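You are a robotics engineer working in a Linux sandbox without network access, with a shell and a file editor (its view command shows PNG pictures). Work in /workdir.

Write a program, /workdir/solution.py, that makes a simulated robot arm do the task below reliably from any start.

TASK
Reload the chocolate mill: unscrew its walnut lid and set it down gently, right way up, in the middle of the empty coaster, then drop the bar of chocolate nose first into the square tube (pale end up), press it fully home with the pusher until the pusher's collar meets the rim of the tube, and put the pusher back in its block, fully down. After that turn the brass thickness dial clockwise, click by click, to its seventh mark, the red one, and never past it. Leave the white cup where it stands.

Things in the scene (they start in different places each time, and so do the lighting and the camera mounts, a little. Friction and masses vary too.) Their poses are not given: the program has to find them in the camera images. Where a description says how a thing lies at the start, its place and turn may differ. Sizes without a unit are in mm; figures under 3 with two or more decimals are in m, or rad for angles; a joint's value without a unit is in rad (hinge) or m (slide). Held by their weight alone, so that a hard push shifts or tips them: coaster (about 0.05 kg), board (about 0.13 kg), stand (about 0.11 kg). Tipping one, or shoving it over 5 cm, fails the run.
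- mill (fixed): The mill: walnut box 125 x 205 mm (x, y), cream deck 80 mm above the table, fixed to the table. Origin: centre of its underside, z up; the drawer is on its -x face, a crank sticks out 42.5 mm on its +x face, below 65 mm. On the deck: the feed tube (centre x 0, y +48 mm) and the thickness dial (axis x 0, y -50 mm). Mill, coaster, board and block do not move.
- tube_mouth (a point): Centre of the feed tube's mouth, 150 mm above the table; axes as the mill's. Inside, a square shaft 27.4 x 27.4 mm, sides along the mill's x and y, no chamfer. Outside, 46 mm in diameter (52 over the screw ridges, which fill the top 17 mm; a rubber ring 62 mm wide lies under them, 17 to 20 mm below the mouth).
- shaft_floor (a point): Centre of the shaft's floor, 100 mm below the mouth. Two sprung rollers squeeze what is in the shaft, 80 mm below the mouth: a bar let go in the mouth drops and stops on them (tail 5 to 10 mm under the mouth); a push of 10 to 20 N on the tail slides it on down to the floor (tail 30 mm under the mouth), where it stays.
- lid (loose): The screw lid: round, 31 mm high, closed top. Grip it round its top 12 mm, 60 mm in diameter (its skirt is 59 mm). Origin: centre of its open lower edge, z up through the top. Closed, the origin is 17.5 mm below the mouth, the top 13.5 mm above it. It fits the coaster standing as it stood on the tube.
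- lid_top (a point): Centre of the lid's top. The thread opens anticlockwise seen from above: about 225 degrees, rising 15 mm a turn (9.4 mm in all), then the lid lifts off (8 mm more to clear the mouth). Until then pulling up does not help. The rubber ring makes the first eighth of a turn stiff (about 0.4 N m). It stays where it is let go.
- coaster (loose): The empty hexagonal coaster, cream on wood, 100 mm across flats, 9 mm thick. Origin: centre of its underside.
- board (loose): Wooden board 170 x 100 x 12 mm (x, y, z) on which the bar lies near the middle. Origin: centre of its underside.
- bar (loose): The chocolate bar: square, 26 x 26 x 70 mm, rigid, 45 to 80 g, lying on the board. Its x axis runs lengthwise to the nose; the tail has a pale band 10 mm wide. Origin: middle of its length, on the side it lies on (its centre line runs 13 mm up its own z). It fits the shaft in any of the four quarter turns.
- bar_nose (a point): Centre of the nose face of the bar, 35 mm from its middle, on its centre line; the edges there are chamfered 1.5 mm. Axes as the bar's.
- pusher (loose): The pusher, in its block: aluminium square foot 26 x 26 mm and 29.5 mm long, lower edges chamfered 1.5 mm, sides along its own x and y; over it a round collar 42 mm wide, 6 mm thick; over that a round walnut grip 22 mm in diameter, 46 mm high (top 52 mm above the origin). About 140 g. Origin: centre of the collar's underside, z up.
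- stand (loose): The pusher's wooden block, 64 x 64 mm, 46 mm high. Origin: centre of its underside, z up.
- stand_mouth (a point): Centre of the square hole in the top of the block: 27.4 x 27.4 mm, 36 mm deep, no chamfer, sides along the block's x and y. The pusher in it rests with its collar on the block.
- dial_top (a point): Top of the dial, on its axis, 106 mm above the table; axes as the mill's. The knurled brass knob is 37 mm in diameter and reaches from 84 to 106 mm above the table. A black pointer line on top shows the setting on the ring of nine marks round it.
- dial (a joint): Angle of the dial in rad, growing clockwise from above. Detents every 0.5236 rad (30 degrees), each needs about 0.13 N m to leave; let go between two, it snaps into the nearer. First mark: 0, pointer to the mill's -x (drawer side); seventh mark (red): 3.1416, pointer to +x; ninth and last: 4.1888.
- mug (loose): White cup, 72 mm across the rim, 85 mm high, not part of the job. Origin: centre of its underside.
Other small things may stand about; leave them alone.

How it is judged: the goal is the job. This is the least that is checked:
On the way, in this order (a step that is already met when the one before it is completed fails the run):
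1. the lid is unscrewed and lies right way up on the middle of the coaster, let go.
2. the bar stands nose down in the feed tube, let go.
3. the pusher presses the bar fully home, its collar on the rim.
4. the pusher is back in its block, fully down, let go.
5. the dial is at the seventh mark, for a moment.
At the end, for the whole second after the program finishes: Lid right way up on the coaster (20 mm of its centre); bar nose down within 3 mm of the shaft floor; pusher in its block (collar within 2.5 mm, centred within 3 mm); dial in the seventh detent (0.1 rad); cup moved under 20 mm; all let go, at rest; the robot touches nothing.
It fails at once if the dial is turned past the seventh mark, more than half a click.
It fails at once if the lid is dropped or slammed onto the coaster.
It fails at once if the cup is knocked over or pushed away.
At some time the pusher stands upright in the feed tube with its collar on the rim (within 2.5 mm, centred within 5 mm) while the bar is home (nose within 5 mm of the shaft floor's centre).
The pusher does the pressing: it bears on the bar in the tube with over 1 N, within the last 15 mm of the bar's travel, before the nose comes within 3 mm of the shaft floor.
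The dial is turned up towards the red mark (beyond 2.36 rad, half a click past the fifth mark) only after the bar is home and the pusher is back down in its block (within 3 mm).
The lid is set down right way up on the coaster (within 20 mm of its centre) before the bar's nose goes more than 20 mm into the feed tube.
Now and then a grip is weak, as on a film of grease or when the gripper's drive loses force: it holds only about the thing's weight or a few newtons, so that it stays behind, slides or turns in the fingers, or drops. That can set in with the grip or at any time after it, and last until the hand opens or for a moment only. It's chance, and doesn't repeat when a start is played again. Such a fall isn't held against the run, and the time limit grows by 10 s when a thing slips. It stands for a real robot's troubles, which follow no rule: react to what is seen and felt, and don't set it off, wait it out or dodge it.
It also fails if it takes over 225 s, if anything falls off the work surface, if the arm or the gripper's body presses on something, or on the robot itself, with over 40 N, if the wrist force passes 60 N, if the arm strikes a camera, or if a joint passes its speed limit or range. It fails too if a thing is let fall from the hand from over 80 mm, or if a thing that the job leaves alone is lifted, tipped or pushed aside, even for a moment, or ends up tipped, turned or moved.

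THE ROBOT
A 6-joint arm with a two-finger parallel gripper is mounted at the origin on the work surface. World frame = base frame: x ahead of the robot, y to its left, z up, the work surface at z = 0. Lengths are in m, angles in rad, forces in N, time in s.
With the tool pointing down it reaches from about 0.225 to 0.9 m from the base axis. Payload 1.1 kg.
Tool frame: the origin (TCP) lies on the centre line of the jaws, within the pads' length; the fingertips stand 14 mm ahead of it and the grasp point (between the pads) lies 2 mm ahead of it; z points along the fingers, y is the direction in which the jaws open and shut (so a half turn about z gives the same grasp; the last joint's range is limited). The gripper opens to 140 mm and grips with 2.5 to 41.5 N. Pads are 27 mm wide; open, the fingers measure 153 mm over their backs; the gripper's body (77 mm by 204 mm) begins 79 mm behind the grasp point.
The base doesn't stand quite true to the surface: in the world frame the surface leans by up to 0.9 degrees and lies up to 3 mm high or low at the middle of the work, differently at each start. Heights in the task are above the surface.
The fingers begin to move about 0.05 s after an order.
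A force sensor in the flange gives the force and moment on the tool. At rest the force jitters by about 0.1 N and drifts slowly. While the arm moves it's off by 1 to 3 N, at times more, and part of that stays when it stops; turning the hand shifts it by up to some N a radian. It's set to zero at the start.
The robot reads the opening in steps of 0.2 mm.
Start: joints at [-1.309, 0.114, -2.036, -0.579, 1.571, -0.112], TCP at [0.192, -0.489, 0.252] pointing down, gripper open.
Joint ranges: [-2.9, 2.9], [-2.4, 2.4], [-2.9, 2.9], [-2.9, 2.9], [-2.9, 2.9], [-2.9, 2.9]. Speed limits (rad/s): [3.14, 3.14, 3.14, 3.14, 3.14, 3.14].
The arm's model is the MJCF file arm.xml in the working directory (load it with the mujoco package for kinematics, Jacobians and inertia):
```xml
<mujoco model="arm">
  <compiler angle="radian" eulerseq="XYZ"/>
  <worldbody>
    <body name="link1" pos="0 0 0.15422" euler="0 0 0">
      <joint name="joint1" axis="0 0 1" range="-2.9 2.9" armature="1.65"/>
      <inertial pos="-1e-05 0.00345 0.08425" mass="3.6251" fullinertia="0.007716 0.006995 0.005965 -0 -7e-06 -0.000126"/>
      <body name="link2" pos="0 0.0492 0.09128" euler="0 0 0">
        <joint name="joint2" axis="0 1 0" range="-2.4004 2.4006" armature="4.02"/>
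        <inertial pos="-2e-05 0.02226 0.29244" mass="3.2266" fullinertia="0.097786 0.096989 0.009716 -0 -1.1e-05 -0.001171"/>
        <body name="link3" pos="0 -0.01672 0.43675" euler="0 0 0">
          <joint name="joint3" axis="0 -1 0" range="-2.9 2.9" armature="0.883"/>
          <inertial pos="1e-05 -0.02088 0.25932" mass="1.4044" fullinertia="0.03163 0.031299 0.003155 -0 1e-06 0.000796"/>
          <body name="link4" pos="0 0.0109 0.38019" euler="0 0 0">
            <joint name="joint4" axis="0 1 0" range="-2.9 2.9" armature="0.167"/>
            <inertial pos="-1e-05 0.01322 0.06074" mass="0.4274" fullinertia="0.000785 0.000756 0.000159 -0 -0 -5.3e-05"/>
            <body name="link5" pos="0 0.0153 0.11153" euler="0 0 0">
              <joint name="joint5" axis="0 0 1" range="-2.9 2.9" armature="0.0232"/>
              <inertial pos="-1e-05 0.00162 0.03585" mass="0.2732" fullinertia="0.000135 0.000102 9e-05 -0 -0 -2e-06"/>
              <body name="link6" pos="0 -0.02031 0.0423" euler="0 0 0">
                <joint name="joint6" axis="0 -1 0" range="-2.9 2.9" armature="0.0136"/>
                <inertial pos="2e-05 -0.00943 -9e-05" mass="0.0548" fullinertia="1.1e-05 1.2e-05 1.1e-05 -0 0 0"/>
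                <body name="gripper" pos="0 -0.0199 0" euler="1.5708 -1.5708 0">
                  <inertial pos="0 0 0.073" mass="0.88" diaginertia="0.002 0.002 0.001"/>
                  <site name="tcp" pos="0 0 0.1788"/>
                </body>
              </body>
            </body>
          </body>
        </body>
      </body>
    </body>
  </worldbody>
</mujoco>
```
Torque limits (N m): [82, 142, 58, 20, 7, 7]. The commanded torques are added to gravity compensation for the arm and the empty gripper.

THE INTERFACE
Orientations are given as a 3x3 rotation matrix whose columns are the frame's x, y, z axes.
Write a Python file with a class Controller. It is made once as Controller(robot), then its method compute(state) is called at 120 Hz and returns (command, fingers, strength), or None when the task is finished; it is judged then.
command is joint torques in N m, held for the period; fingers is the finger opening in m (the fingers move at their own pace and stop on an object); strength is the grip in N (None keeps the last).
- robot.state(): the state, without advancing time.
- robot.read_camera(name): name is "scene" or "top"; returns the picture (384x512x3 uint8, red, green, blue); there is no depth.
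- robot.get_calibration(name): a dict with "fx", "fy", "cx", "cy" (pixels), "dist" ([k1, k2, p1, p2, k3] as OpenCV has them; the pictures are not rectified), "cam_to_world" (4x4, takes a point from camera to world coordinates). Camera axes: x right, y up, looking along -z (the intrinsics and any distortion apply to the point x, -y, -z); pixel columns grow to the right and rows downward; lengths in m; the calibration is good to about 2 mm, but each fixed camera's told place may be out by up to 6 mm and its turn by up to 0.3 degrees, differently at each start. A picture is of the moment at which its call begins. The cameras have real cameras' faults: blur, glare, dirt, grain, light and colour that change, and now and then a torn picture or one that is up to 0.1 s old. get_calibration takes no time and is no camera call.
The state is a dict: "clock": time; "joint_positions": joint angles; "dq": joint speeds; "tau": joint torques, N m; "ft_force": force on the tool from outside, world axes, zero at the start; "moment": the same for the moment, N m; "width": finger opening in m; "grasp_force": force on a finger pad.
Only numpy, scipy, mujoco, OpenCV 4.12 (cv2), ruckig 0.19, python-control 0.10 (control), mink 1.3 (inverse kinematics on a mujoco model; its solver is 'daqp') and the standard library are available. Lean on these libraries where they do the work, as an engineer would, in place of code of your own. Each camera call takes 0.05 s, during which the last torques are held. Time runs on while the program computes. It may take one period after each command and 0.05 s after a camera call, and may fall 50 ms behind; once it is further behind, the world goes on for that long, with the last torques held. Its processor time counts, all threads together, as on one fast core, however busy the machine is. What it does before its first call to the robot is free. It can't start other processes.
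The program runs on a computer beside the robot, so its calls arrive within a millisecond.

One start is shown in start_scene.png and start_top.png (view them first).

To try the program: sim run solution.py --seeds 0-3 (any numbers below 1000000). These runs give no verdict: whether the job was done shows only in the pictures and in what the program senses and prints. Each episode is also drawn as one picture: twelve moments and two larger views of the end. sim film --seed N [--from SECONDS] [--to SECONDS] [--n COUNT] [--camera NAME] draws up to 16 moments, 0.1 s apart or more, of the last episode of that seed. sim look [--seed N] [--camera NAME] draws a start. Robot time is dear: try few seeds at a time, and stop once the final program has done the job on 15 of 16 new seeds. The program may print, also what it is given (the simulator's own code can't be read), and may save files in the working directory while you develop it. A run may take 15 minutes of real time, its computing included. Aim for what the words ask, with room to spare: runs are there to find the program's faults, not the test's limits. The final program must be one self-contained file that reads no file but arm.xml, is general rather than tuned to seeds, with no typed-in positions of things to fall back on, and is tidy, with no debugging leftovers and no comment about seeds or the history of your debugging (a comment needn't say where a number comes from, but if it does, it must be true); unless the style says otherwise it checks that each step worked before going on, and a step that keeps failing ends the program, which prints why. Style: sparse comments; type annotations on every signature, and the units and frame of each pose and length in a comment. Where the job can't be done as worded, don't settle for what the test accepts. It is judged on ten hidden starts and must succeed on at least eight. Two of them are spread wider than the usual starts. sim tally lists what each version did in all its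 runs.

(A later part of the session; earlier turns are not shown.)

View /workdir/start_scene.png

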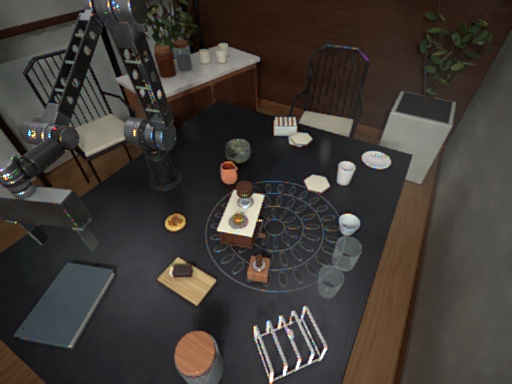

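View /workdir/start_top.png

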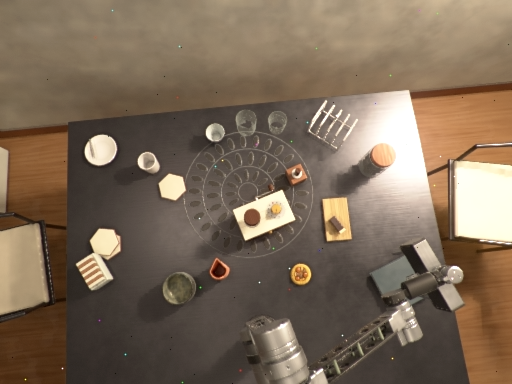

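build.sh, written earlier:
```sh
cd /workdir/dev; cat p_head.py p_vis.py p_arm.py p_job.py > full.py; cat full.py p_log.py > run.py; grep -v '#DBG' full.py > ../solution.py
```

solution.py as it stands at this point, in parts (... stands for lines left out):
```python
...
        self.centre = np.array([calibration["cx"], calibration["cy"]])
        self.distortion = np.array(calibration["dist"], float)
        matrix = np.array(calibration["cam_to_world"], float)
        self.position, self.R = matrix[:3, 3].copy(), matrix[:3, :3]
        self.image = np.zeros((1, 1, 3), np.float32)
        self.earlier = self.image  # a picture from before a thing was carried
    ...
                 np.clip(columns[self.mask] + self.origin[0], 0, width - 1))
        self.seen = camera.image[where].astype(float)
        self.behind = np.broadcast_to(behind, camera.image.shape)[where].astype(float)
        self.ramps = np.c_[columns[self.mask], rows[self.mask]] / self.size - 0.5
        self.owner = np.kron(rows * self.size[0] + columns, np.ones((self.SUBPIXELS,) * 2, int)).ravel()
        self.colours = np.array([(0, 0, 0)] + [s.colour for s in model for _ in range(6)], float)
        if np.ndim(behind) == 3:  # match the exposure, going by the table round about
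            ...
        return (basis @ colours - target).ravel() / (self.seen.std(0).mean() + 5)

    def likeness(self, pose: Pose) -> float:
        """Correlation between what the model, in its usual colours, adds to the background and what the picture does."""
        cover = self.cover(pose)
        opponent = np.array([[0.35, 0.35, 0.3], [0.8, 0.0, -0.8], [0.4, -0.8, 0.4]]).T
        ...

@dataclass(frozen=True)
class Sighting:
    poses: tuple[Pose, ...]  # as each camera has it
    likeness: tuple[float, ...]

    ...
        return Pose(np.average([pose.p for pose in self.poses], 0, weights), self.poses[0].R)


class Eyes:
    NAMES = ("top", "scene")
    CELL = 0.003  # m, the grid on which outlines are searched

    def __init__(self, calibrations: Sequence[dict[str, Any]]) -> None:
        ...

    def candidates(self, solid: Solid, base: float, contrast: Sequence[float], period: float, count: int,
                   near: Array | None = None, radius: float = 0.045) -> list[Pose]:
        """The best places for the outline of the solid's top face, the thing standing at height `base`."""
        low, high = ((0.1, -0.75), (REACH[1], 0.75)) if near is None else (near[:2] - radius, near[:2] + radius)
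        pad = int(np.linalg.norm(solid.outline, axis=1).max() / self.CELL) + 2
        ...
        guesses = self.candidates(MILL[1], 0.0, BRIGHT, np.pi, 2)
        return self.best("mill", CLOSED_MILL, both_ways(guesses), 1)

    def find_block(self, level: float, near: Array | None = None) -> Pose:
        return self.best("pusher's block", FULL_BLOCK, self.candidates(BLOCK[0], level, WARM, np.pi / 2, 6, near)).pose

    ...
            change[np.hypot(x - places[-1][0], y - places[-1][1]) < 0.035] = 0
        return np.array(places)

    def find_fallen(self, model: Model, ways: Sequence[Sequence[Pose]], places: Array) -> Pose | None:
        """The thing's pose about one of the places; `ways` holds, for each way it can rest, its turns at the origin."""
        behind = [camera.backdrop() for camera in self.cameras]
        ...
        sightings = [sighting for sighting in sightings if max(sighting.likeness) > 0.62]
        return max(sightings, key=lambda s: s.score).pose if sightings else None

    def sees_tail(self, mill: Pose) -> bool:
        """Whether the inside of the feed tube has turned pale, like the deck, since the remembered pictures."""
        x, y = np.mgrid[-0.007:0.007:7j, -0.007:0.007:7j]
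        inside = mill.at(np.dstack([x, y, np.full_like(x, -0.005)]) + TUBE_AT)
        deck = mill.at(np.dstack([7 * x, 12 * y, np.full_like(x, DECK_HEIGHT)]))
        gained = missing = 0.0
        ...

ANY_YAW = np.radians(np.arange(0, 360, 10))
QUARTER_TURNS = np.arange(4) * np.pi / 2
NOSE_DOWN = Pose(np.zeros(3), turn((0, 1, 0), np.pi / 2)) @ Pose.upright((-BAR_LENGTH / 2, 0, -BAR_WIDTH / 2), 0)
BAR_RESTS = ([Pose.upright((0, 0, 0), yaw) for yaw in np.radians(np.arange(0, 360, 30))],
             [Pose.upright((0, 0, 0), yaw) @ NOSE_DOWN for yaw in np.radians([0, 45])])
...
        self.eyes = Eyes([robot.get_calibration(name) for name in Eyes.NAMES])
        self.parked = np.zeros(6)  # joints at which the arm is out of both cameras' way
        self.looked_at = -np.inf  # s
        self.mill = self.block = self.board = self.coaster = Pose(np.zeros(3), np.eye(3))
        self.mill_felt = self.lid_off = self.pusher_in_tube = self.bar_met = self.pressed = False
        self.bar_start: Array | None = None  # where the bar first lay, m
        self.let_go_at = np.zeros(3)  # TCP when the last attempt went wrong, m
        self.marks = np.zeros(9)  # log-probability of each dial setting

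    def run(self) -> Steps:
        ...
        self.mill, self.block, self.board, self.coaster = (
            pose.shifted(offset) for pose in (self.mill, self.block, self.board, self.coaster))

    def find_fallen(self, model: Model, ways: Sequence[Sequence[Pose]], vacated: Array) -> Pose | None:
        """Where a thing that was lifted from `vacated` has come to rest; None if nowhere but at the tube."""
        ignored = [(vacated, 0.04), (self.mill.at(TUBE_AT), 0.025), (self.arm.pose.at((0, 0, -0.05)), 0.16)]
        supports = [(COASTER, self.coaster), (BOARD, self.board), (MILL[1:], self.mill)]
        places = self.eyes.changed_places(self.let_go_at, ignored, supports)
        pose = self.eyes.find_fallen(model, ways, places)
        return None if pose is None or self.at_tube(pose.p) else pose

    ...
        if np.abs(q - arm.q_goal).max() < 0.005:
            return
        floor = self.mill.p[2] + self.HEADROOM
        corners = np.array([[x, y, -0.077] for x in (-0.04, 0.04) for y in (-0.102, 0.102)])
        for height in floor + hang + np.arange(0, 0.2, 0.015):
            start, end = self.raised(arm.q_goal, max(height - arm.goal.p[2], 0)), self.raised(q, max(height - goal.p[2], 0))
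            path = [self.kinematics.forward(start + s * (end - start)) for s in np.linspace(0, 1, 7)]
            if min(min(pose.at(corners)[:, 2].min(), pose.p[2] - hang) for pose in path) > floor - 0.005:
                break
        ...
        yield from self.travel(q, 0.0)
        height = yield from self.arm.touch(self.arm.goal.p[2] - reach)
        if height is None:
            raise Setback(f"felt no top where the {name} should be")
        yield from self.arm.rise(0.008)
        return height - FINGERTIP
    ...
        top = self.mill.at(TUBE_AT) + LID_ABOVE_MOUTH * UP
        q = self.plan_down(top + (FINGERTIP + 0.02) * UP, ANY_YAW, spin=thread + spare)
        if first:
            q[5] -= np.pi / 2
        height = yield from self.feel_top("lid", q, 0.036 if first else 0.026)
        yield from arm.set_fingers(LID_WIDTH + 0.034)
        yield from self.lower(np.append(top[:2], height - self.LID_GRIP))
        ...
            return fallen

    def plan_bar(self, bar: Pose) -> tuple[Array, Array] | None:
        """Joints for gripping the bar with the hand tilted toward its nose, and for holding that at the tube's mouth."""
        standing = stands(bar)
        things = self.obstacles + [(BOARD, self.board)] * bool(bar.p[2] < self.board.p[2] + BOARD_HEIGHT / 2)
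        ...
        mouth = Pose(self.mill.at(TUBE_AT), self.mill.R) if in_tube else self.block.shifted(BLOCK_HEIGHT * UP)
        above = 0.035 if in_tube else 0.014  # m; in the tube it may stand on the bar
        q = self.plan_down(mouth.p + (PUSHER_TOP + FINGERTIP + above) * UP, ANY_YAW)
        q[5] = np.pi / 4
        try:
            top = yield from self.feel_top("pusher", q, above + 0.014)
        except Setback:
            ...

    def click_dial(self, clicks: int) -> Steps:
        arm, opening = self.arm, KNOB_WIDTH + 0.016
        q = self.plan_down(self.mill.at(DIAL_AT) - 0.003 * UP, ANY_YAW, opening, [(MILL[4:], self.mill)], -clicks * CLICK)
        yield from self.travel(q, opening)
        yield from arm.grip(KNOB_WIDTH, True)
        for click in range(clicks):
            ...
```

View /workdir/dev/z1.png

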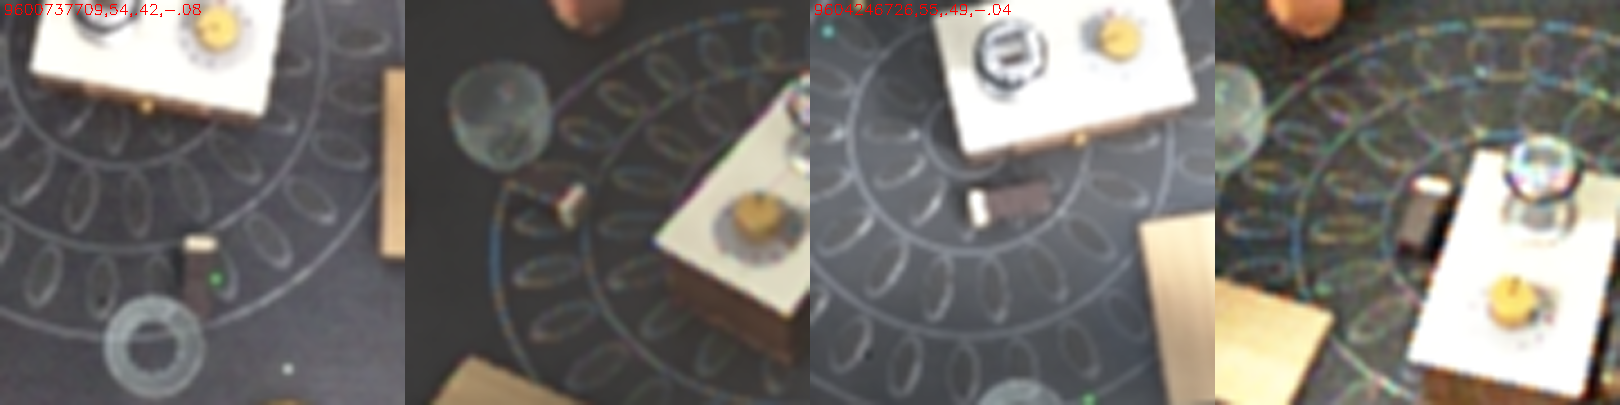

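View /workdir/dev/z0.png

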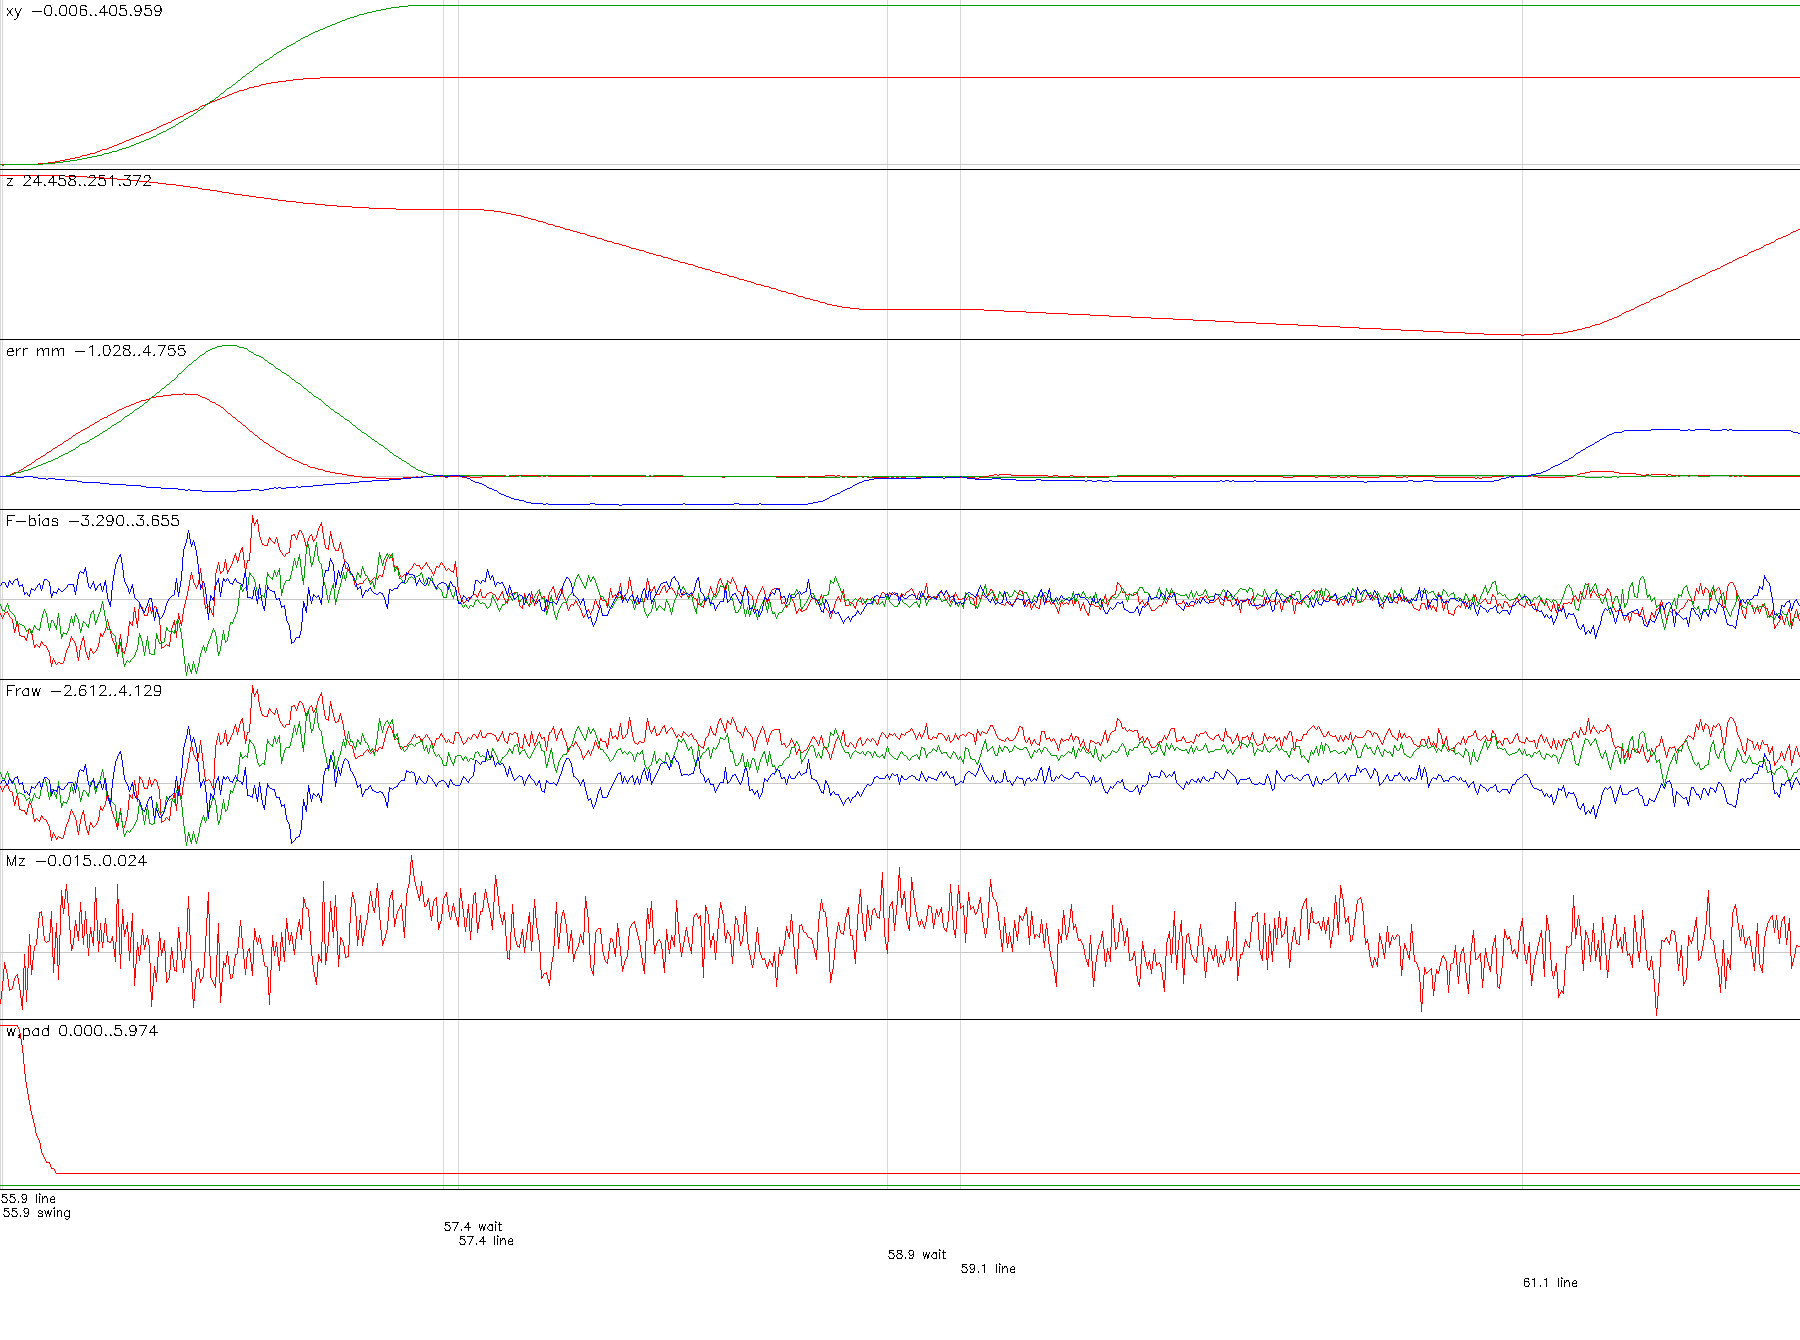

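```bash
cd /workdir/dev; python3 - <<'E'
s=open('p_vis.py').read()
a=s.index('    def find_fallen'); b=s.index('    def sees_tail')
s=s[:a]+'''    def find_fallen(self, model: Model, ways: Sequence[Sequence[Pose]], places: Array,
                    empty: Sequence[Array]) -> Pose | None:
        """The thing's pose about one of the places, but not at a point known to be `empty`.

        `ways` holds, for each way the thing can rest, its possible turns at the origin."""
        behind = [camera.backdrop() for camera in self.cameras]
        shifts = np.mgrid[-1:2, -1:2, 0:1].reshape(3, -1).T * 0.016

        def ranked(poses: Sequence[Pose]) -> list[Pose]:
            poses = [pose for pose in poses if all(np.linalg.norm((pose.p - p)[:2]) > 0.025 for p in empty)]
            return sorted(poses, key=lambda pose: -self.glance(model, pose, behind))

        sightings = []
        for rests in ways:
            guesses = ranked([rest.shifted(place + shift) for place in places for rest in rests for shift in shifts])
            guesses = ranked([self.climb(model, guess, behind) for guess in guesses[:6]])
            sightings += [self.fit(model, guess, behind) for guess in guesses[:1]]
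        print("fallen", len(places), *[np.round(s.likeness, 2) for s in sightings])  #DBG
        sightings = [sighting for sighting in sightings if max(sighting.likeness) > 0.62]
        return max(sightings, key=lambda s: s.score).pose if sightings else None

'''+s[b:]
s=s.replace('"""Correlation between what the model, in its usual colours, adds to the background and what the picture does."""','"""Correlation between the picture and the model in its usual colours, both less the background."""')
s=s.replace('''        inside = mill.at(np.dstack([x, y, np.full_like(x, -0.005)]) + TUBE_AT)''','''        inside = mill.at(np.dstack([x, y, np.full_like(x, -0.005)]) + TUBE_AT)''')
s=s.replace("self.position, self.R = matrix[:3, 3].copy(), matrix[:3, :3]","self.position, self.R = matrix[:3, 3].copy(), matrix[:3, :3]  # m, world frame")
s=s.replace("# as each camera has it","# m, world frame, as each camera has it")
s=s.replace('''"""The best places for the outline of the solid's top face, the thing standing at height `base`."""''','''"""The best places for the outline of the solid's top face, the thing standing at height `base` (m).

        The search covers the reach ahead of the robot, or `radius` (m) round the point `near`."""''')
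s=s.replace('''    def find_block(self, level''','''    def find_block(self, level''').replace('''class Eyes:
''','''class Eyes:
    """Finds things in the two cameras. A `level` is the height of the work surface, m."""
''')
s=s.replace("        self.ramps = np.c_[columns[self.mask], rows[self.mask]] / self.size - 0.5\n","        self.ramps = np.c_[columns[self.mask], rows[self.mask]] / self.size - 0.5\n")
open('p_vis.py','w').write(s)
s=open('p_job.py').read()
s=s.replace("self.eyes.find_fallen(model, ways, places)","self.eyes.find_fallen(model, ways, places, self.felt_empty)")
s=s.replace('''        self.marks = np.zeros(9)''','''        self.felt_empty: list[Array] = []  # points where the fingers found nothing, m
        self.marks = np.zeros(9)''')
s=s.replace('''            raise Setback(f"felt no top''','''            self.felt_empty.append(self.arm.pose.p)
            raise Setback(f"felt no top''')
s=s.replace('''            start, end = self.raised(arm.q_goal, max(height - arm.goal.p[2], 0)), self.raised(q, max(height - goal.p[2], 0))
''','''            start = self.raised(arm.q_goal, max(height - arm.goal.p[2], 0))
            end = self.raised(q, max(height - goal.p[2], 0))
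''')
s=s.replace("self.mill = self.block = self.board = self.coaster = Pose(np.zeros(3), np.eye(3))","self.mill = self.block = self.board = self.coaster = Pose(np.zeros(3), np.eye(3))  # m, world; set by survey")
s=s.replace('''        corners = np.array([[x, y, -0.077] for x in (-0.04, 0.04) for y in (-0.102, 0.102)])''','''        corners = np.array([[x, y, -0.077] for x in (-0.04, 0.04) for y in (-0.102, 0.102)])  # body, m, tool frame''')
s=s.replace('''NOSE_DOWN = Pose''','''# The bar's frame relative to the middle of its nose face, and to its middle when it stands, m.
NOSE_DOWN = Pose''') if 0 else s
s=s.replace('''NOSE_DOWN = Pose''','''# The pose of a bar standing on its nose, relative to the middle of the nose face, m.
NOSE_DOWN = Pose''')
s=s.replace('''"""Joints for gripping the bar with the hand tilted toward its nose, and for holding that at the tube's mouth."""''','''"""Joints for gripping the bar, the hand tilted toward its nose, and for holding it at the tube's mouth."""''')
s=s.replace('''        q = self.plan_down(self.mill.at(DIAL_AT) - 0.003 * UP, ANY_YAW, opening, [(MILL[4:], self.mill)], -clicks * CLICK)
''','''        tube = [(MILL[4:], self.mill)]
        q = self.plan_down(self.mill.at(DIAL_AT) - 0.003 * UP, ANY_YAW, opening, tube, -clicks * CLICK)
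''')
s=s.replace('''            q[5] -= np.pi / 2
''','''            q[5] -= np.pi / 2  # centring adds a quarter turn
''').replace('''        q[5] = np.pi / 4
''','''        q[5] = np.pi / 4  # the handle is round, so start where the last joint has room either way
''')
open('p_job.py','w').write(s)
s=open('t8.py').read()
s=s[:s.index('for fn,t1')]+'''j=setup(9600737709,38,54); j.let_go_at=np.array([.42,-.08,0]); j.felt_empty=[np.array([.414,-.082,0])]; j.locate_bar()'''
open('t9.py','w').write(s)
E
sh build.sh; python3 t9.py | grep fallen; awk 'length>120{print FILENAME": "FNR": "length}' ../solution.py; wc -l ../solution.py; sed -n '/^# -* arm/,$p' ../solution.py
```

```text
fallen 3 [0.78 0.73] [0.43 0.05]
fallen at (array([ 0.354, -0.085,  0.002]), array([-0.999, -0.044,  0.   ]))
1258 ../solution.py
# ---------------------------------------------------------------- arm

FINGERTIP, GRASP_POINT = 0.014, 0.002  # m ahead of the TCP
POINTING_DOWN = np.diag([1.0, -1.0, -1.0])
FIRM = 40.0  # N, grip


def hand_down(p: Array, yaw: float) -> Pose:
    return Pose(np.array(p, float), turn(UP, yaw) @ POINTING_DOWN)


def hand_points(opening: float) -> Array:
    """Points on the gripper's body and fingers, m, in the tool frame."""
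    body = np.mgrid[-0.0385:0.0385:6j, -0.102:0.102:13j, -0.165:-0.077:5j].reshape(3, -1).T
    finger = np.mgrid[-0.0135:0.0135:3j, 0:0.007:2j, -0.077:FINGERTIP:8j].reshape(3, -1).T + [0, opening / 2, 0]
    finger[:, 1] += 0.15 * (FINGERTIP - finger[:, 2]) * (finger[:, 1] > opening / 2)
    return np.vstack([body, finger, finger * [1, -1, 1]])


def profile(span: Array, speed: Array, acceleration: Array) -> Iterator[Array]:
    """A jerk-limited rest-to-rest move from zero to `span`, one sample per period."""
    request, path = InputParameter(len(span)), Trajectory(len(span))
    request.current_position, request.target_position = [0.0] * len(span), list(span)
    request.max_velocity, request.max_acceleration = list(speed), list(acceleration)
    request.max_jerk = list(10 * acceleration)
    Ruckig(len(span)).calculate(request, path)
    for t in np.arange(DT, path.duration + DT, DT):
        yield np.array(path.at_time(min(t, path.duration))[0])


def share(length: float, speed: float, acceleration: float) -> Iterator[float]:
    length = max(length, 1e-6)
    return (s[0] / length for s in profile(np.array([length]), np.array([speed]), np.array([acceleration])))


def beyond(value: Array, band: float) -> Array:
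    return value - np.clip(value, -band, band)


class Kinematics:
    LIMIT = np.array([2.85, 2.35, 2.85, 2.85, 2.85, 2.85])

    def __init__(self, model: mujoco.MjModel) -> None:
        self.configuration = mink.Configuration(model)
        self.task = mink.FrameTask("tcp", "site", position_cost=1.0, orientation_cost=0.3)

    def forward(self, q: Array) -> Pose:
        self.configuration.update(q)
        data = self.configuration.data
        return Pose(data.site_xpos[0].copy(), data.site_xmat[0].reshape(3, 3).copy())

    def wrist(self, q: Array) -> Array:
        """Centres of the three wrist joints, m."""
        self.configuration.update(q)
        return self.configuration.data.xpos[4:7].copy()

    def follow(self, q: Array, pose: Pose, iterations: int = 2) -> Array:
        self.configuration.update(q)
        self.task.set_target(mink.SE3.from_rotation_and_translation(mink.SO3.from_matrix(pose.R), pose.p))
        for _ in range(iterations):
            step = mink.solve_ik(self.configuration, [self.task], 1.0, "daqp", damping=1e-7, limits=[])
            self.configuration.integrate_inplace(step, 0.3 / max(0.3, np.abs(step).max()))
            if np.abs(step).max() < 1e-4:
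                break
        return self.configuration.q

    def solve(self, pose: Pose) -> Array | None:
        """Joints for a TCP pose with the elbow up and the wrist unflipped; None if there are none."""
        q = np.array([np.arctan2(pose.p[1], pose.p[0]), 0.2, -1.9, -0.53, np.pi / 2, 0.0])
        twist = self.forward(q).R.T @ pose.R
        q[5] = np.arctan2(twist[1, 0] - twist[0, 1], twist[0, 0] + twist[1, 1])
        q = self.follow(q, pose, 25)
        q[5] = wrap(q[5])
        reached = self.forward(q)
        exact = np.linalg.norm(reached.p - pose.p) < 1e-4 and np.allclose(reached.R, pose.R, atol=1e-3)
        return q if exact and q[2] < -0.3 and 0.2 < q[4] and (np.abs(q) < self.LIMIT).all() else None


class Arm:
    """A stiff joint servo, and the free and force-guided moves built on it."""
    BANDWIDTH = 40.0  # rad/s
    WRIST_STIFFNESS = np.array([0, 0, 0, 60.0, 50.0, 25.0])  # N m/rad, on top of the inertia-shaped gains
    DRY_FRICTION = np.array([1.5, 2.0, 1.0, 0.45, 0.12, 0.125])  # N m
    VISCOUS_FRICTION = np.array([1.2, 1.3, 0.8, 0.22, 0.23, 0.19])  # N m s/rad
    TORQUE_LIMIT = np.array([82, 142, 58, 20, 7, 7]) * 0.6
    SOFTNESS = np.array([0.0015, 0.0015, 0.001])  # m/s per N, along world x, y, z

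    def __init__(self) -> None:
        self.model = mujoco.MjModel.from_xml_path("arm.xml")
        self.model.opt.gravity[:] = 0
        self.data = mujoco.MjData(self.model)
        self.kinematics = Kinematics(self.model)
        self.q = self.dq = self.q_goal = self.q_last = self.dq_last = self.integral = np.zeros(6)
        self.pose = self.goal = Pose(np.zeros(3), np.eye(3))  # TCP, measured and commanded
        self.wrenches: deque[Array] = deque(maxlen=24)
        self.bias = np.zeros(6)
        self.tares: list[tuple[Array, Array]] = []  # tool axes and force reading, with nothing touched
        self.turning_bias = np.zeros(3)  # N, the part of the sensor's offset that is fixed in the tool frame
        self.peak_lift = 0.0  # N, the greatest upward force met in the last press
        self.drift = np.zeros(3)  # m/s, the filtered velocity of giving way
        self.width = self.pad_force = self.clock = 0.0
        self.opening, self.strength = 0.14, FIRM
        self.held_width: float | None = None
        self.resting = False

    def sense(self, state: dict[str, Any]) -> None:
        self.q, self.dq = np.array(state["joint_positions"]), np.array(state["dq"])
        self.width, self.pad_force, self.clock = state["width"], state["grasp_force"], state["clock"]
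        self.pose = self.kinematics.forward(self.q)
        if not self.wrenches or self.resting:
            self.q_goal = self.q_last = self.q
            self.goal, self.integral, self.resting = self.pose, np.zeros(6), False
        self.wrenches.append(np.r_[state["ft_force"], state["moment"]])

    def torque(self) -> Array:
        dq_goal = (self.q_goal - self.q_last) / DT
        ddq_goal = np.clip((dq_goal - self.dq_last) / DT, -12, 12)
        error = self.q_last - self.q
        dq_now = (dq_goal + self.dq_last) / 2
        self.q_last, self.dq_last = self.q_goal, dq_goal
        if self.resting:
            return np.zeros(6)
        self.data.qpos[:], self.data.qvel[:] = self.q, self.dq
        mujoco.mj_forward(self.model, self.data)
        spring, damper = np.zeros(6), np.zeros(6)
        mujoco.mj_mulM(self.model, self.data, spring, self.BANDWIDTH ** 2 * error)
        mujoco.mj_mulM(self.model, self.data, damper, ddq_goal + 1.6 * self.BANDWIDTH * (dq_now - self.dq))
        spring += self.WRIST_STIFFNESS * error
        self.integral = np.clip(self.integral + 5 * DT * spring, -self.DRY_FRICTION - 0.3, self.DRY_FRICTION + 0.3)
        friction = 0.8 * self.DRY_FRICTION * np.tanh(dq_goal / 0.004) + self.VISCOUS_FRICTION * dq_goal
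        return np.clip(spring + damper + self.integral + friction + self.data.qfrc_bias,
                       -self.TORQUE_LIMIT, self.TORQUE_LIMIT)

    def wrench(self, samples: int = 3) -> Array:
        """Force and moment on the tool since the last tare, world axes."""
        turned = (self.pose.R - self.tares[-1][0]) @ self.turning_bias if self.tares else np.zeros(3)
        return np.mean(list(self.wrenches)[-samples:], 0) - self.bias - np.r_[turned[:2], 0, 0, 0, 0]

    def check_hold(self) -> None:
        if self.held_width is not None and self.width < self.held_width - 0.006:
            self.held_width = None
            raise Setback("it slipped out of the fingers")

    def wait(self, seconds: float) -> Steps:
        for _ in range(round(seconds / DT)):
            yield

    def rest(self) -> Steps:
        """Leave the arm to its joint friction, so that it stays put through a long computation."""
        self.resting = True
        yield
        self.resting = True

    def tare(self, settle: float = 0.25) -> Steps:
        yield from self.wait(settle)
        self.bias, self.drift = np.mean(self.wrenches, 0), np.zeros(3)
        self.tares.append((self.pose.R, self.bias[:3]))
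        axes, forces = (np.array(column)[:, :2] for column in zip(*self.tares))
        axes, forces = (axes - axes.mean(0)).reshape(-1, 3), (forces - forces.mean(0)).ravel()
        self.turning_bias = np.linalg.solve(axes.T @ axes + 0.02 * np.eye(3), axes.T @ forces)

    def aim(self, pose: Pose) -> None:
        q = self.kinematics.follow(self.q_goal, pose)
        if np.abs(q - self.q_goal).max() > 2.8 * DT or (np.abs(q) > Kinematics.LIMIT + 0.03).any():
            raise Failure("a move leaves the arm's range")
        self.q_goal, self.goal = q, pose

    def swing(self, q: Array) -> Steps:
        start, span = self.q_goal, q - self.q_goal
        pace, push = (1.3, 2.0) if self.held_width is None else (0.9, 1.2)
        for s in share(np.abs(span * [1, 1, 1, 0.7, 0.7, 0.5]).max(), pace, push):
            self.q_goal = start + s * span
            yield
        self.goal = self.kinematics.forward(q)

    def line(self, to: Array, speed: float = 0.2, guard: float | None = None) -> Steps:
        """Move the TCP straight. With a guard, stop at that opposing force and return True."""
        start, span = self.goal, to - self.goal.p
        length = float(np.linalg.norm(span))
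        for s in share(length, speed, 0.7):
            self.aim(start.shifted(s * span))
            yield
            if guard is not None and -self.wrench()[:3] @ span > guard * length:
                self.aim(Pose(self.pose.p + np.cross(np.cross(span, self.goal.p - self.pose.p), span) / length ** 2,
                              start.R))
                yield
                return True
        return False

    def rise(self, height: float, speed: float = 0.2) -> Steps:
        yield from self.line(self.goal.p + height * UP, speed)

    def touch(self, lowest: float, speed: float = 0.02) -> Steps:
        """Go down until something is felt; the TCP's height there, or None if `lowest` was reached."""
        yield from self.tare()
        met = yield from self.line(np.append(self.goal.p[:2], lowest), speed, 2.3)
        return float(self.pose.p[2]) if met else None

    def give_way(self, lift: float | None, band: float = 0.5, speed: float = 0.02, spin: float = 0.0,
                 climb: float = 0.0) -> None:
        """One period of yielding sideways while seeking an upward force `lift` (None: none sought).

        `spin` (rad) about the vertical and `climb` (m) are added as they are."""
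        force = self.wrench(2)[:3]
        excess = np.append(beyond(force[:2], band), 0.0 if lift is None else force[2] - lift)
        self.drift += (np.clip(self.SOFTNESS * excess, -speed, speed) - self.drift) * DT / 0.05
        self.aim(Pose(self.goal.p + self.drift * DT + climb * UP, turn(UP, spin) @ self.goal.R))

    def press(self, to: float, force: float, speed: float = 0.02, twist: bool = False) -> Steps:
        """Push the TCP down or pull it up to height `to`, yielding sideways; False if it stalls at `force`."""
        sign = np.sign(self.pose.p[2] - to)
        heights: deque[float] = deque(maxlen=45)
        self.drift, self.peak_lift = np.zeros(3), 0.0
        while sign * (self.pose.p[2] - to) > 0:
            spin = float(np.clip(beyond(self.wrench()[5], 0.03), -0.15, 0.15)) * DT if twist else 0.0
            self.give_way(sign * force, speed=speed, spin=spin)
            yield
            heights.append(self.pose.p[2])
            self.peak_lift = max(self.peak_lift, self.wrench()[2])
            if len(heights) == heights.maxlen and sign * (heights[0] - heights[-1]) < 0.00015:
                return False
        return True

    def ease(self, seconds: float = 0.3) -> Steps:
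        for _ in range(round(seconds / DT)):
            self.give_way(0.0)
            yield

    def set_fingers(self, opening: float) -> Steps:
        self.opening, self.held_width = opening, None
        for _ in range(round(1.5 / DT)):
            if abs(self.width - opening) < 0.002:
                return
            yield

    def grip(self, size: float, centre: bool) -> Steps:
        """Close firmly on a thing `size` wide, moving onto its middle if `centre`."""
        for _ in range(3):
            yield from self.tare()
            yield from self.close_fingers(size, centre)
            if abs(self.width - size) < 0.004 and self.pad_force > 0.6 * FIRM:
                self.held_width = self.width
                return
            yield from self.set_fingers(max(self.width, size) + 0.016)
        raise Setback("the fingers got no firm hold")

    def close_fingers(self, size: float, centre: bool) -> Steps:
        widths: deque[float] = deque(maxlen=30)
        shut, self.strength = size - 0.02, 10.0
        for _ in range(round(2.5 / DT)):
            self.opening = max(self.opening - 0.04 * DT, shut)
            if self.opening < size - 0.003:
                self.strength = min(self.strength + 100 * DT, FIRM)
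            if centre:
                self.give_way(None, band=0.4)
            yield
            widths.append(self.width)
            calm = not centre or np.linalg.norm(self.wrench(12)[:2]) < 1.0
            if self.opening == shut and np.ptp(widths) < 0.0003 and calm:
                return


# ---------------------------------------------------------------- the job

ANY_YAW = np.radians(np.arange(0, 360, 10))
QUARTER_TURNS = np.arange(4) * np.pi / 2
# The pose of a bar standing on its nose, relative to the middle of the nose face, m.
NOSE_DOWN = Pose(np.zeros(3), turn((0, 1, 0), np.pi / 2)) @ Pose.upright((-BAR_LENGTH / 2, 0, -BAR_WIDTH / 2), 0)
BAR_RESTS = ([Pose.upright((0, 0, 0), yaw) for yaw in np.radians(np.arange(0, 360, 30))],
             [Pose.upright((0, 0, 0), yaw) @ NOSE_DOWN for yaw in np.radians([0, 45])])
LID_RESTS = ([Pose.upright((0, 0, 0), 0)],)


def stands(bar: Pose) -> bool:
    return bool(bar.R[2, 0] < -0.5)


class Job:
    ATTEMPTS = 5
    HEADROOM = 0.18  # m above the surface; nothing on the table is expected to be taller
    LID_GRIP = 0.007  # m, TCP below the lid's top
    HANDLE_GRIP = 0.008 + FINGERTIP  # m, TCP above the pusher's origin: the fingertips are just over the collar

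    def __init__(self, robot: Any, arm: Arm) -> None:
        self.robot, self.arm, self.kinematics = robot, arm, arm.kinematics
        self.eyes = Eyes([robot.get_calibration(name) for name in Eyes.NAMES])
        self.parked = np.zeros(6)  # joints at which the arm is out of both cameras' way
        self.looked_at = -np.inf  # s
        self.mill = self.block = self.board = self.coaster = Pose(np.zeros(3), np.eye(3))  # m, world; set by survey
        self.mill_felt = self.lid_off = self.pusher_in_tube = self.bar_met = self.pressed = False
        self.bar_start: Array | None = None  # where the bar first lay, m
        self.let_go_at = np.zeros(3)  # TCP when the last attempt went wrong, m
        self.felt_empty: list[Array] = []  # points where the fingers found nothing, m
        self.marks = np.zeros(9)  # log-probability of each dial setting
< truncated lines 298-479 >
... (COASTER_HEIGHT + LID_HEIGHT - self.LID_GRIP) * UP
        q = self.plan_down(rest, ANY_YAW, LID_WIDTH + 0.02, self.obstacles)
        yield from self.travel(self.raised(q, 0.032), hang=LID_HEIGHT)
        height = yield from arm.touch(rest[2] - 0.016)
        arm.check_hold()
        yield from arm.set_fingers(LID_WIDTH + 0.02)
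        yield from self.look()
        lid = self.eyes.fit(LID, self.coaster.shifted(COASTER_HEIGHT * UP), (CREAM, CREAM))
        if height is None or lid.likeness[0] < 0.4 or np.linalg.norm((lid.poses[0].p - self.coaster.p)[:2]) > 0.01:
            raise Setback("the lid is not on the middle of the coaster")
        self.eyes.remember()

    def unscrew_lid(self) -> Steps:
        arm, first = self.arm, not self.mill_felt
        thread, spare = np.radians(225), np.radians(25)
        top = self.mill.at(TUBE_AT) + LID_ABOVE_MOUTH * UP
        q = self.plan_down(top + (FINGERTIP + 0.02) * UP, ANY_YAW, spin=thread + spare)
        if first:
            q[5] -= np.pi / 2  # centring adds a quarter turn
        height = yield from self.feel_top("lid", q, 0.036 if first else 0.026)
        yield from arm.set_fingers(LID_WIDTH + 0.034)
        yield from self.lower(np.append(top[:2], height - self.LID_GRIP))
        if first:
            yield from self.centre_on(LID_WIDTH, -np.pi / 2)
            self.correct(np.append(arm.pose.p[:2], height) - top)
            self.mill_felt = True
        else:
            yield from arm.grip(LID_WIDTH, True)
        risen = 0.0 if first else height - top[2] - 0.0005
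        angle, done = float(np.clip(thread - risen / THREAD_RISE, 0, thread)) + spare, 0.0
        for s in share(angle, 1.3, 2.5):
            step = s * angle - done
            done += step
            arm.give_way(-1.0, band=2.5, spin=step, climb=step * THREAD_RISE)
            yield
        if not (yield from arm.press(arm.pose.p[2] + 0.012, 10.0)):
            yield from arm.ease()
            yield from arm.set_fingers(LID_WIDTH + 0.02)
            raise Setback("the lid is still on its thread")
        yield from arm.rise(0.025, 0.08)
        yield from arm.wait(0.15)
        arm.check_hold()

    def pick_up_lid(self, lid: Pose) -> Steps:
        hold = lid.p + (LID_HEIGHT - self.LID_GRIP) * UP
        q = self.plan_down(hold, ANY_YAW, LID_WIDTH + 0.024, self.obstacles)
        height = yield from self.feel_top("lid", self.raised(q, self.LID_GRIP + FINGERTIP + 0.015), 0.027)
        yield from self.arm.set_fingers(LID_WIDTH + 0.024)
        yield from self.lower(np.append(hold[:2], height - self.LID_GRIP))
        yield from self.arm.grip(LID_WIDTH, False)
        yield from self.arm.rise(0.03, 0.06)

    # ---- the bar

    def locate_bar(self) -> Pose | None:
        """Where the bar lies or stands; None if it is seen in the tube, or has gone to the tube and is nowhere else."""
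        if self.bar_start is None:
            bar = self.eyes.find_bar(self.board)
            self.bar_start = bar.at((0, 0, BAR_WIDTH / 2))
            return bar
        if self.eyes.sees_tail(self.mill):
            return None
        self.block = self.eyes.find_block(self.block.p[2], self.block.p)
        self.board = self.eyes.find_board(self.board.p[2], self.board.p)
        fallen = self.find_fallen(BAR, BAR_RESTS, self.bar_start)
        if fallen is not None and (stands(fallen) or distance(fallen.p[None] - UP, BOARD, self.board)[0] > 0):
            return fallen
        try:
            return self.eyes.find_bar(self.board)
        except Setback:
            if fallen is None and not self.at_tube(self.let_go_at):
                raise
            return fallen

    def plan_bar(self, bar: Pose) -> tuple[Array, Array] | None:
        """Joints for gripping the bar, the hand tilted toward its nose, and for holding it at the tube's mouth."""
        standing = stands(bar)
        things = self.obstacles + [(BOARD, self.board)] * bool(bar.p[2] < self.board.p[2] + BOARD_HEIGHT / 2)
        grasp = np.array([-0.016, 0.0, BAR_WIDTH / 2 if standing else 0.020])  # m, in the bar's frame
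        tilts = np.radians([90, 70, 110] if standing else [20, 15, 25, 8, 0, 30, 37, 45])
        mouths = [Pose.upright(self.mill.at(TUBE_AT), self.mill.yaw + yaw) @ NOSE_DOWN for yaw in QUARTER_TURNS]
        comfortable = np.array([2.5, 2.0, 2.6, 2.1, 2.7, 2.6])  # rad
        options = []
        for tilt, flip in itertools.product(tilts, (0, np.pi)):
            R = turn((0, 1, 0), -tilt) @ turn(UP, flip) @ POINTING_DOWN
            hold = Pose(grasp - GRASP_POINT * R[:, 2], R)
            pick = self.kinematics.solve(bar @ hold)
            room = self.clearance(bar @ hold, BAR_WIDTH + 0.024, things)
            if pick is None or room < 0.004 or self.kinematics.solve((bar @ hold).shifted(0.06 * UP)) is None:
                continue
            for mouth in mouths:
                place = self.kinematics.solve(mouth @ hold)
                if place is None or self.kinematics.solve((mouth @ hold).shifted(0.1 * UP)) is None:
                    continue
                wrist = np.vstack([self.kinematics.wrist(pick), self.kinematics.wrist(place)])
                lowest, off_mill = wrist[:, 2].min() - self.mill.p[2], distance(wrist, MILL, self.mill).min()
                if lowest < 0.09 or off_mill < 0.05:
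                    continue
                cost = (200 * max(0.015 - room, 0) + 40 * max(0.17 - lowest, 0) + 100 * max(0.08 - off_mill, 0)
                        + 0.25 / np.sin(place[4]) + 2 * abs(tilt - tilts[0]) + 0.08 * np.abs(place - pick).sum()
                        + 3 * np.maximum(np.abs([pick, place]) - comfortable, 0).sum() + max(place[2] + 1.1, 0))
                options.append((cost, pick, place))
        if not options:
            return None
        return min(options, key=lambda option: option[0])[1:3]

    def load_bar(self) -> Steps:
        arm = self.arm
        yield from self.look()
        bar = self.locate_bar()
        if bar is None:
            return
        on_deck = bar.p[2] > self.mill.p[2] + DECK_HEIGHT / 2  # where the pale band does not show
        plan = None if on_deck and not stands(bar) else self.plan_bar(bar)
        top = bar.at((-BAR_LENGTH / 2, 0, BAR_WIDTH / 2) if stands(bar) else (0, 0, BAR_WIDTH))
        over_board = np.radians([90, -90, 60, -60, 120, -120])  # yaws that keep the hand's long side there
        yaws = self.board.yaw + over_board if np.linalg.norm(bar.p - self.board.p) < 0.06 else ANY_YAW
        q = self.plan_down(top + FINGERTIP * UP, yaws, 0.0, self.obstacles)
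        error = (yield from self.feel_top("bar", self.raised(q, 0.018), 0.036)) - top[2]
        try:
            if plan is None:
                raise Setback("the bar cannot be taken to the tube from where it is")
            pick, place = self.raised(plan[0], error), plan[1]
            yield from self.travel(pick, BAR_WIDTH + 0.024)
        except Setback:
            if not stands(bar):
                yield from self.move_to_board(bar.shifted(error * UP))
            raise
        yield from arm.grip(BAR_WIDTH, False)
        yield from arm.rise(0.03, 0.06)
        arm.check_hold()
        yield from self.travel(self.raised(place, 0.025), hang=0.06)
        seat = self.kinematics.forward(place).p
        rim = yield from self.enter(seat, self.mill.yaw, 0.006, False)
        if rim is not None:
            yield from arm.press(max(rim, seat[2] - 0.003) - 0.026, 8.0)
            yield from arm.ease()
        if rim is None or rim - arm.pose.p[2] < 0.02:
            yield from self.put_back(pick)
            raise Setback("the bar does not sit in the fingers as gripped")
        yield from arm.set_fingers(BAR_WIDTH + 0.02)
        yield from arm.wait(0.3)
        self.let_go_at = self.mill.at(TUBE_AT)
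        yield from self.look()
        if self.locate_bar() is not None:
            raise Setback("the bar did not go into the tube")

    def move_to_board(self, bar: Pose) -> Steps:
        """Take the lying bar by its two ends and lay it along the middle of the board."""
        opening, hold, sideways = BAR_LENGTH + 0.028, (BAR_WIDTH + 0.002) * UP, np.radians([90, -90])
        yield from self.travel(self.plan_down(bar.p + hold, bar.yaw + sideways, opening, self.obstacles), opening)
        yield from self.arm.grip(BAR_LENGTH, False)
        yield from self.arm.rise(0.03, 0.06)
        q = self.plan_down(self.board.p + BOARD_HEIGHT * UP + hold, self.board.yaw + sideways, opening, self.obstacles)
        yield from self.put_back(q)

    def put_back(self, q: Array) -> Steps:
        """Set the bar down by feel; at joints q it would just rest if it sat in the fingers as gripped."""
        yield from self.travel(self.raised(q, 0.06), hang=0.06)
        yield from self.arm.touch(self.kinematics.forward(q).p[2] - 0.012, 0.03)
        yield from self.arm.set_fingers(self.arm.width + 0.02)
        yield from self.arm.wait(0.3)

    # ---- the pusher

    def press_bar(self) -> Steps:
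        arm = self.arm
        held_yaw = yield from self.take_pusher()
        if not self.pressed:
            mouth = Pose(self.mill.at(TUBE_AT), self.mill.R)
            rim = yield from self.offer_pusher(mouth, held_yaw, True)
            if rim is not None:
                yield from arm.press(rim - 0.022, 30.0, twist=True)
                self.bar_met |= arm.peak_lift > 5.0
                self.pressed = yield from self.seat_pusher(mouth, rim, 30.0)
                if not (yield from arm.press(rim + 0.002, 15.0)):
                    raise Failure("the pusher is stuck in the tube")
        mouth = self.block.shifted(BLOCK_HEIGHT * UP)
        rim = yield from self.offer_pusher(mouth, held_yaw, False)
        if rim is None:
            raise Failure("the pusher does not find the hole in its block")
        seated = yield from self.seat_pusher(mouth, rim, 8.0)
        yield from arm.set_fingers(HANDLE_WIDTH + 0.02)
        if not (seated and self.pressed):
            raise Setback("the pusher did not go fully down")
        if not self.bar_met:
            raise Failure("the pusher met no bar in the tube")
        yield from self.look()
        self.eyes.best("pusher in its block", FULL_BLOCK, [self.block], 1)

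    def take_pusher(self) -> Steps:
        """Lift the pusher out of the block or the tube; returns the hand's yaw relative to its foot."""
        arm, in_tube = self.arm, self.pusher_in_tube
        mouth = Pose(self.mill.at(TUBE_AT), self.mill.R) if in_tube else self.block.shifted(BLOCK_HEIGHT * UP)
        above = 0.035 if in_tube else 0.014  # m; in the tube it may stand on the bar
        q = self.plan_down(mouth.p + (PUSHER_TOP + FINGERTIP + above) * UP, ANY_YAW)
        q[5] = np.pi / 4  # the handle is round, so start where the last joint has room either way
        try:
            top = yield from self.feel_top("pusher", q, above + 0.014)
        except Setback:
            self.pusher_in_tube = not in_tube
            raise
        yield from arm.set_fingers(HANDLE_WIDTH + 0.02)
        yield from self.lower(np.append(mouth.p[:2], top - PUSHER_TOP + self.HANDLE_GRIP))
        yield from self.centre_on(HANDLE_WIDTH, np.pi / 2)
        if not (yield from arm.press(arm.pose.p[2] + 0.015, 12.0)):
            raise Failure("the pusher is stuck")
        if not in_tube:
            self.block = Pose(np.append(arm.pose.p[:2], top - PUSHER_TOP - BLOCK_HEIGHT), self.block.R)
        yield from arm.rise(0.035, 0.06)
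        return arm.pose.yaw - mouth.yaw

    def offer_pusher(self, mouth: Pose, held_yaw: float, tube: bool) -> Steps:
        seat = mouth.p + (self.HANDLE_GRIP + FOOT_LENGTH) * UP
        q = self.plan_down(seat + 0.04 * UP, mouth.yaw + held_yaw + QUARTER_TURNS)
        yield from self.travel(q, hang=0.072)
        self.pusher_in_tube = tube
        return (yield from self.enter(seat, mouth.yaw, 0.0035, True))

    def seat_pusher(self, mouth: Pose, rim: float, force: float) -> Steps:
        """Push until it stops; True if that is with the whole foot in the hole."""
        stopped = not (yield from self.arm.press(mouth.p[2] + self.HANDLE_GRIP - 0.007, force, twist=True))
        depth = rim - self.arm.pose.p[2]
        yield from self.arm.ease()
        return stopped and depth > FOOT_LENGTH - 0.0015

    # ---- the dial

    def set_dial(self) -> Steps:
        """Turn to one click short of the red mark, look, and only then make the last click."""
        for _ in range(3):
            yield from self.look()
            belief = self.read_dial()
            if belief[RED_MARK] > 0.95:
                return
            highest = int(np.nonzero(belief > 0.01)[0].max())
            if highest >= RED_MARK:
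                raise Setback("cannot tell whether the dial is short of the red mark")
            yield from self.click_dial(max(RED_MARK - 1 - highest, 1))
        yield from self.look()
        if self.read_dial()[RED_MARK] <= 0.95:
            raise Setback("the dial is not on the red mark")

    def read_dial(self) -> Array:
        evidence = self.eyes.pointer_evidence(self.eyes.fit(MILL, self.mill))
        self.marks += evidence
        return softmax(self.marks)

    def click_dial(self, clicks: int) -> Steps:
        arm, opening = self.arm, KNOB_WIDTH + 0.016
        tube = [(MILL[4:], self.mill)]
        q = self.plan_down(self.mill.at(DIAL_AT) - 0.003 * UP, ANY_YAW, opening, tube, -clicks * CLICK)
        yield from self.travel(q, opening)
        yield from arm.grip(KNOB_WIDTH, True)
        for click in range(clicks):
            angle = CLICK * (0.85 if click == clicks - 1 else 1.0)  # the detent finishes the last one
            done, climbing, falling = 0.0, [], []
            for s in share(angle, 0.9, 5.0):
                arm.give_way(None, band=1.5, spin=done - s * angle)
                done = s * angle
                yield
                if 0.05 < done / CLICK < 0.35:
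                    climbing.append(arm.wrench()[5])
                elif 0.65 < done / CLICK < 0.85:
                    falling.append(arm.wrench()[5])
            yield from arm.wait(0.15)
            felt = np.mean(climbing) - np.mean(falling) > 0.13  # N m: the detent resists, then pulls the knob in
            belief, moved = softmax(self.marks), 0.999 if felt else 0.5
            self.marks = np.log(moved * np.append(0, belief[:-1]) + (1 - moved) * belief + 1e-7)
            if not felt:
                break
        yield from arm.set_fingers(opening)


class Controller:
    def __init__(self, robot: Any) -> None:
        self.arm = Arm()
        self.steps = Job(robot, self.arm).run()

    def compute(self, state: dict[str, Any]) -> tuple[Array, float, float] | None:
        self.arm.sense(state)
        try:
            next(self.steps)
        except StopIteration:
            return None
        except Failure as reason:
            print(f"Stopped: {reason}.")
            return None
        return self.arm.torque(), self.arm.opening, self.arm.strength
```

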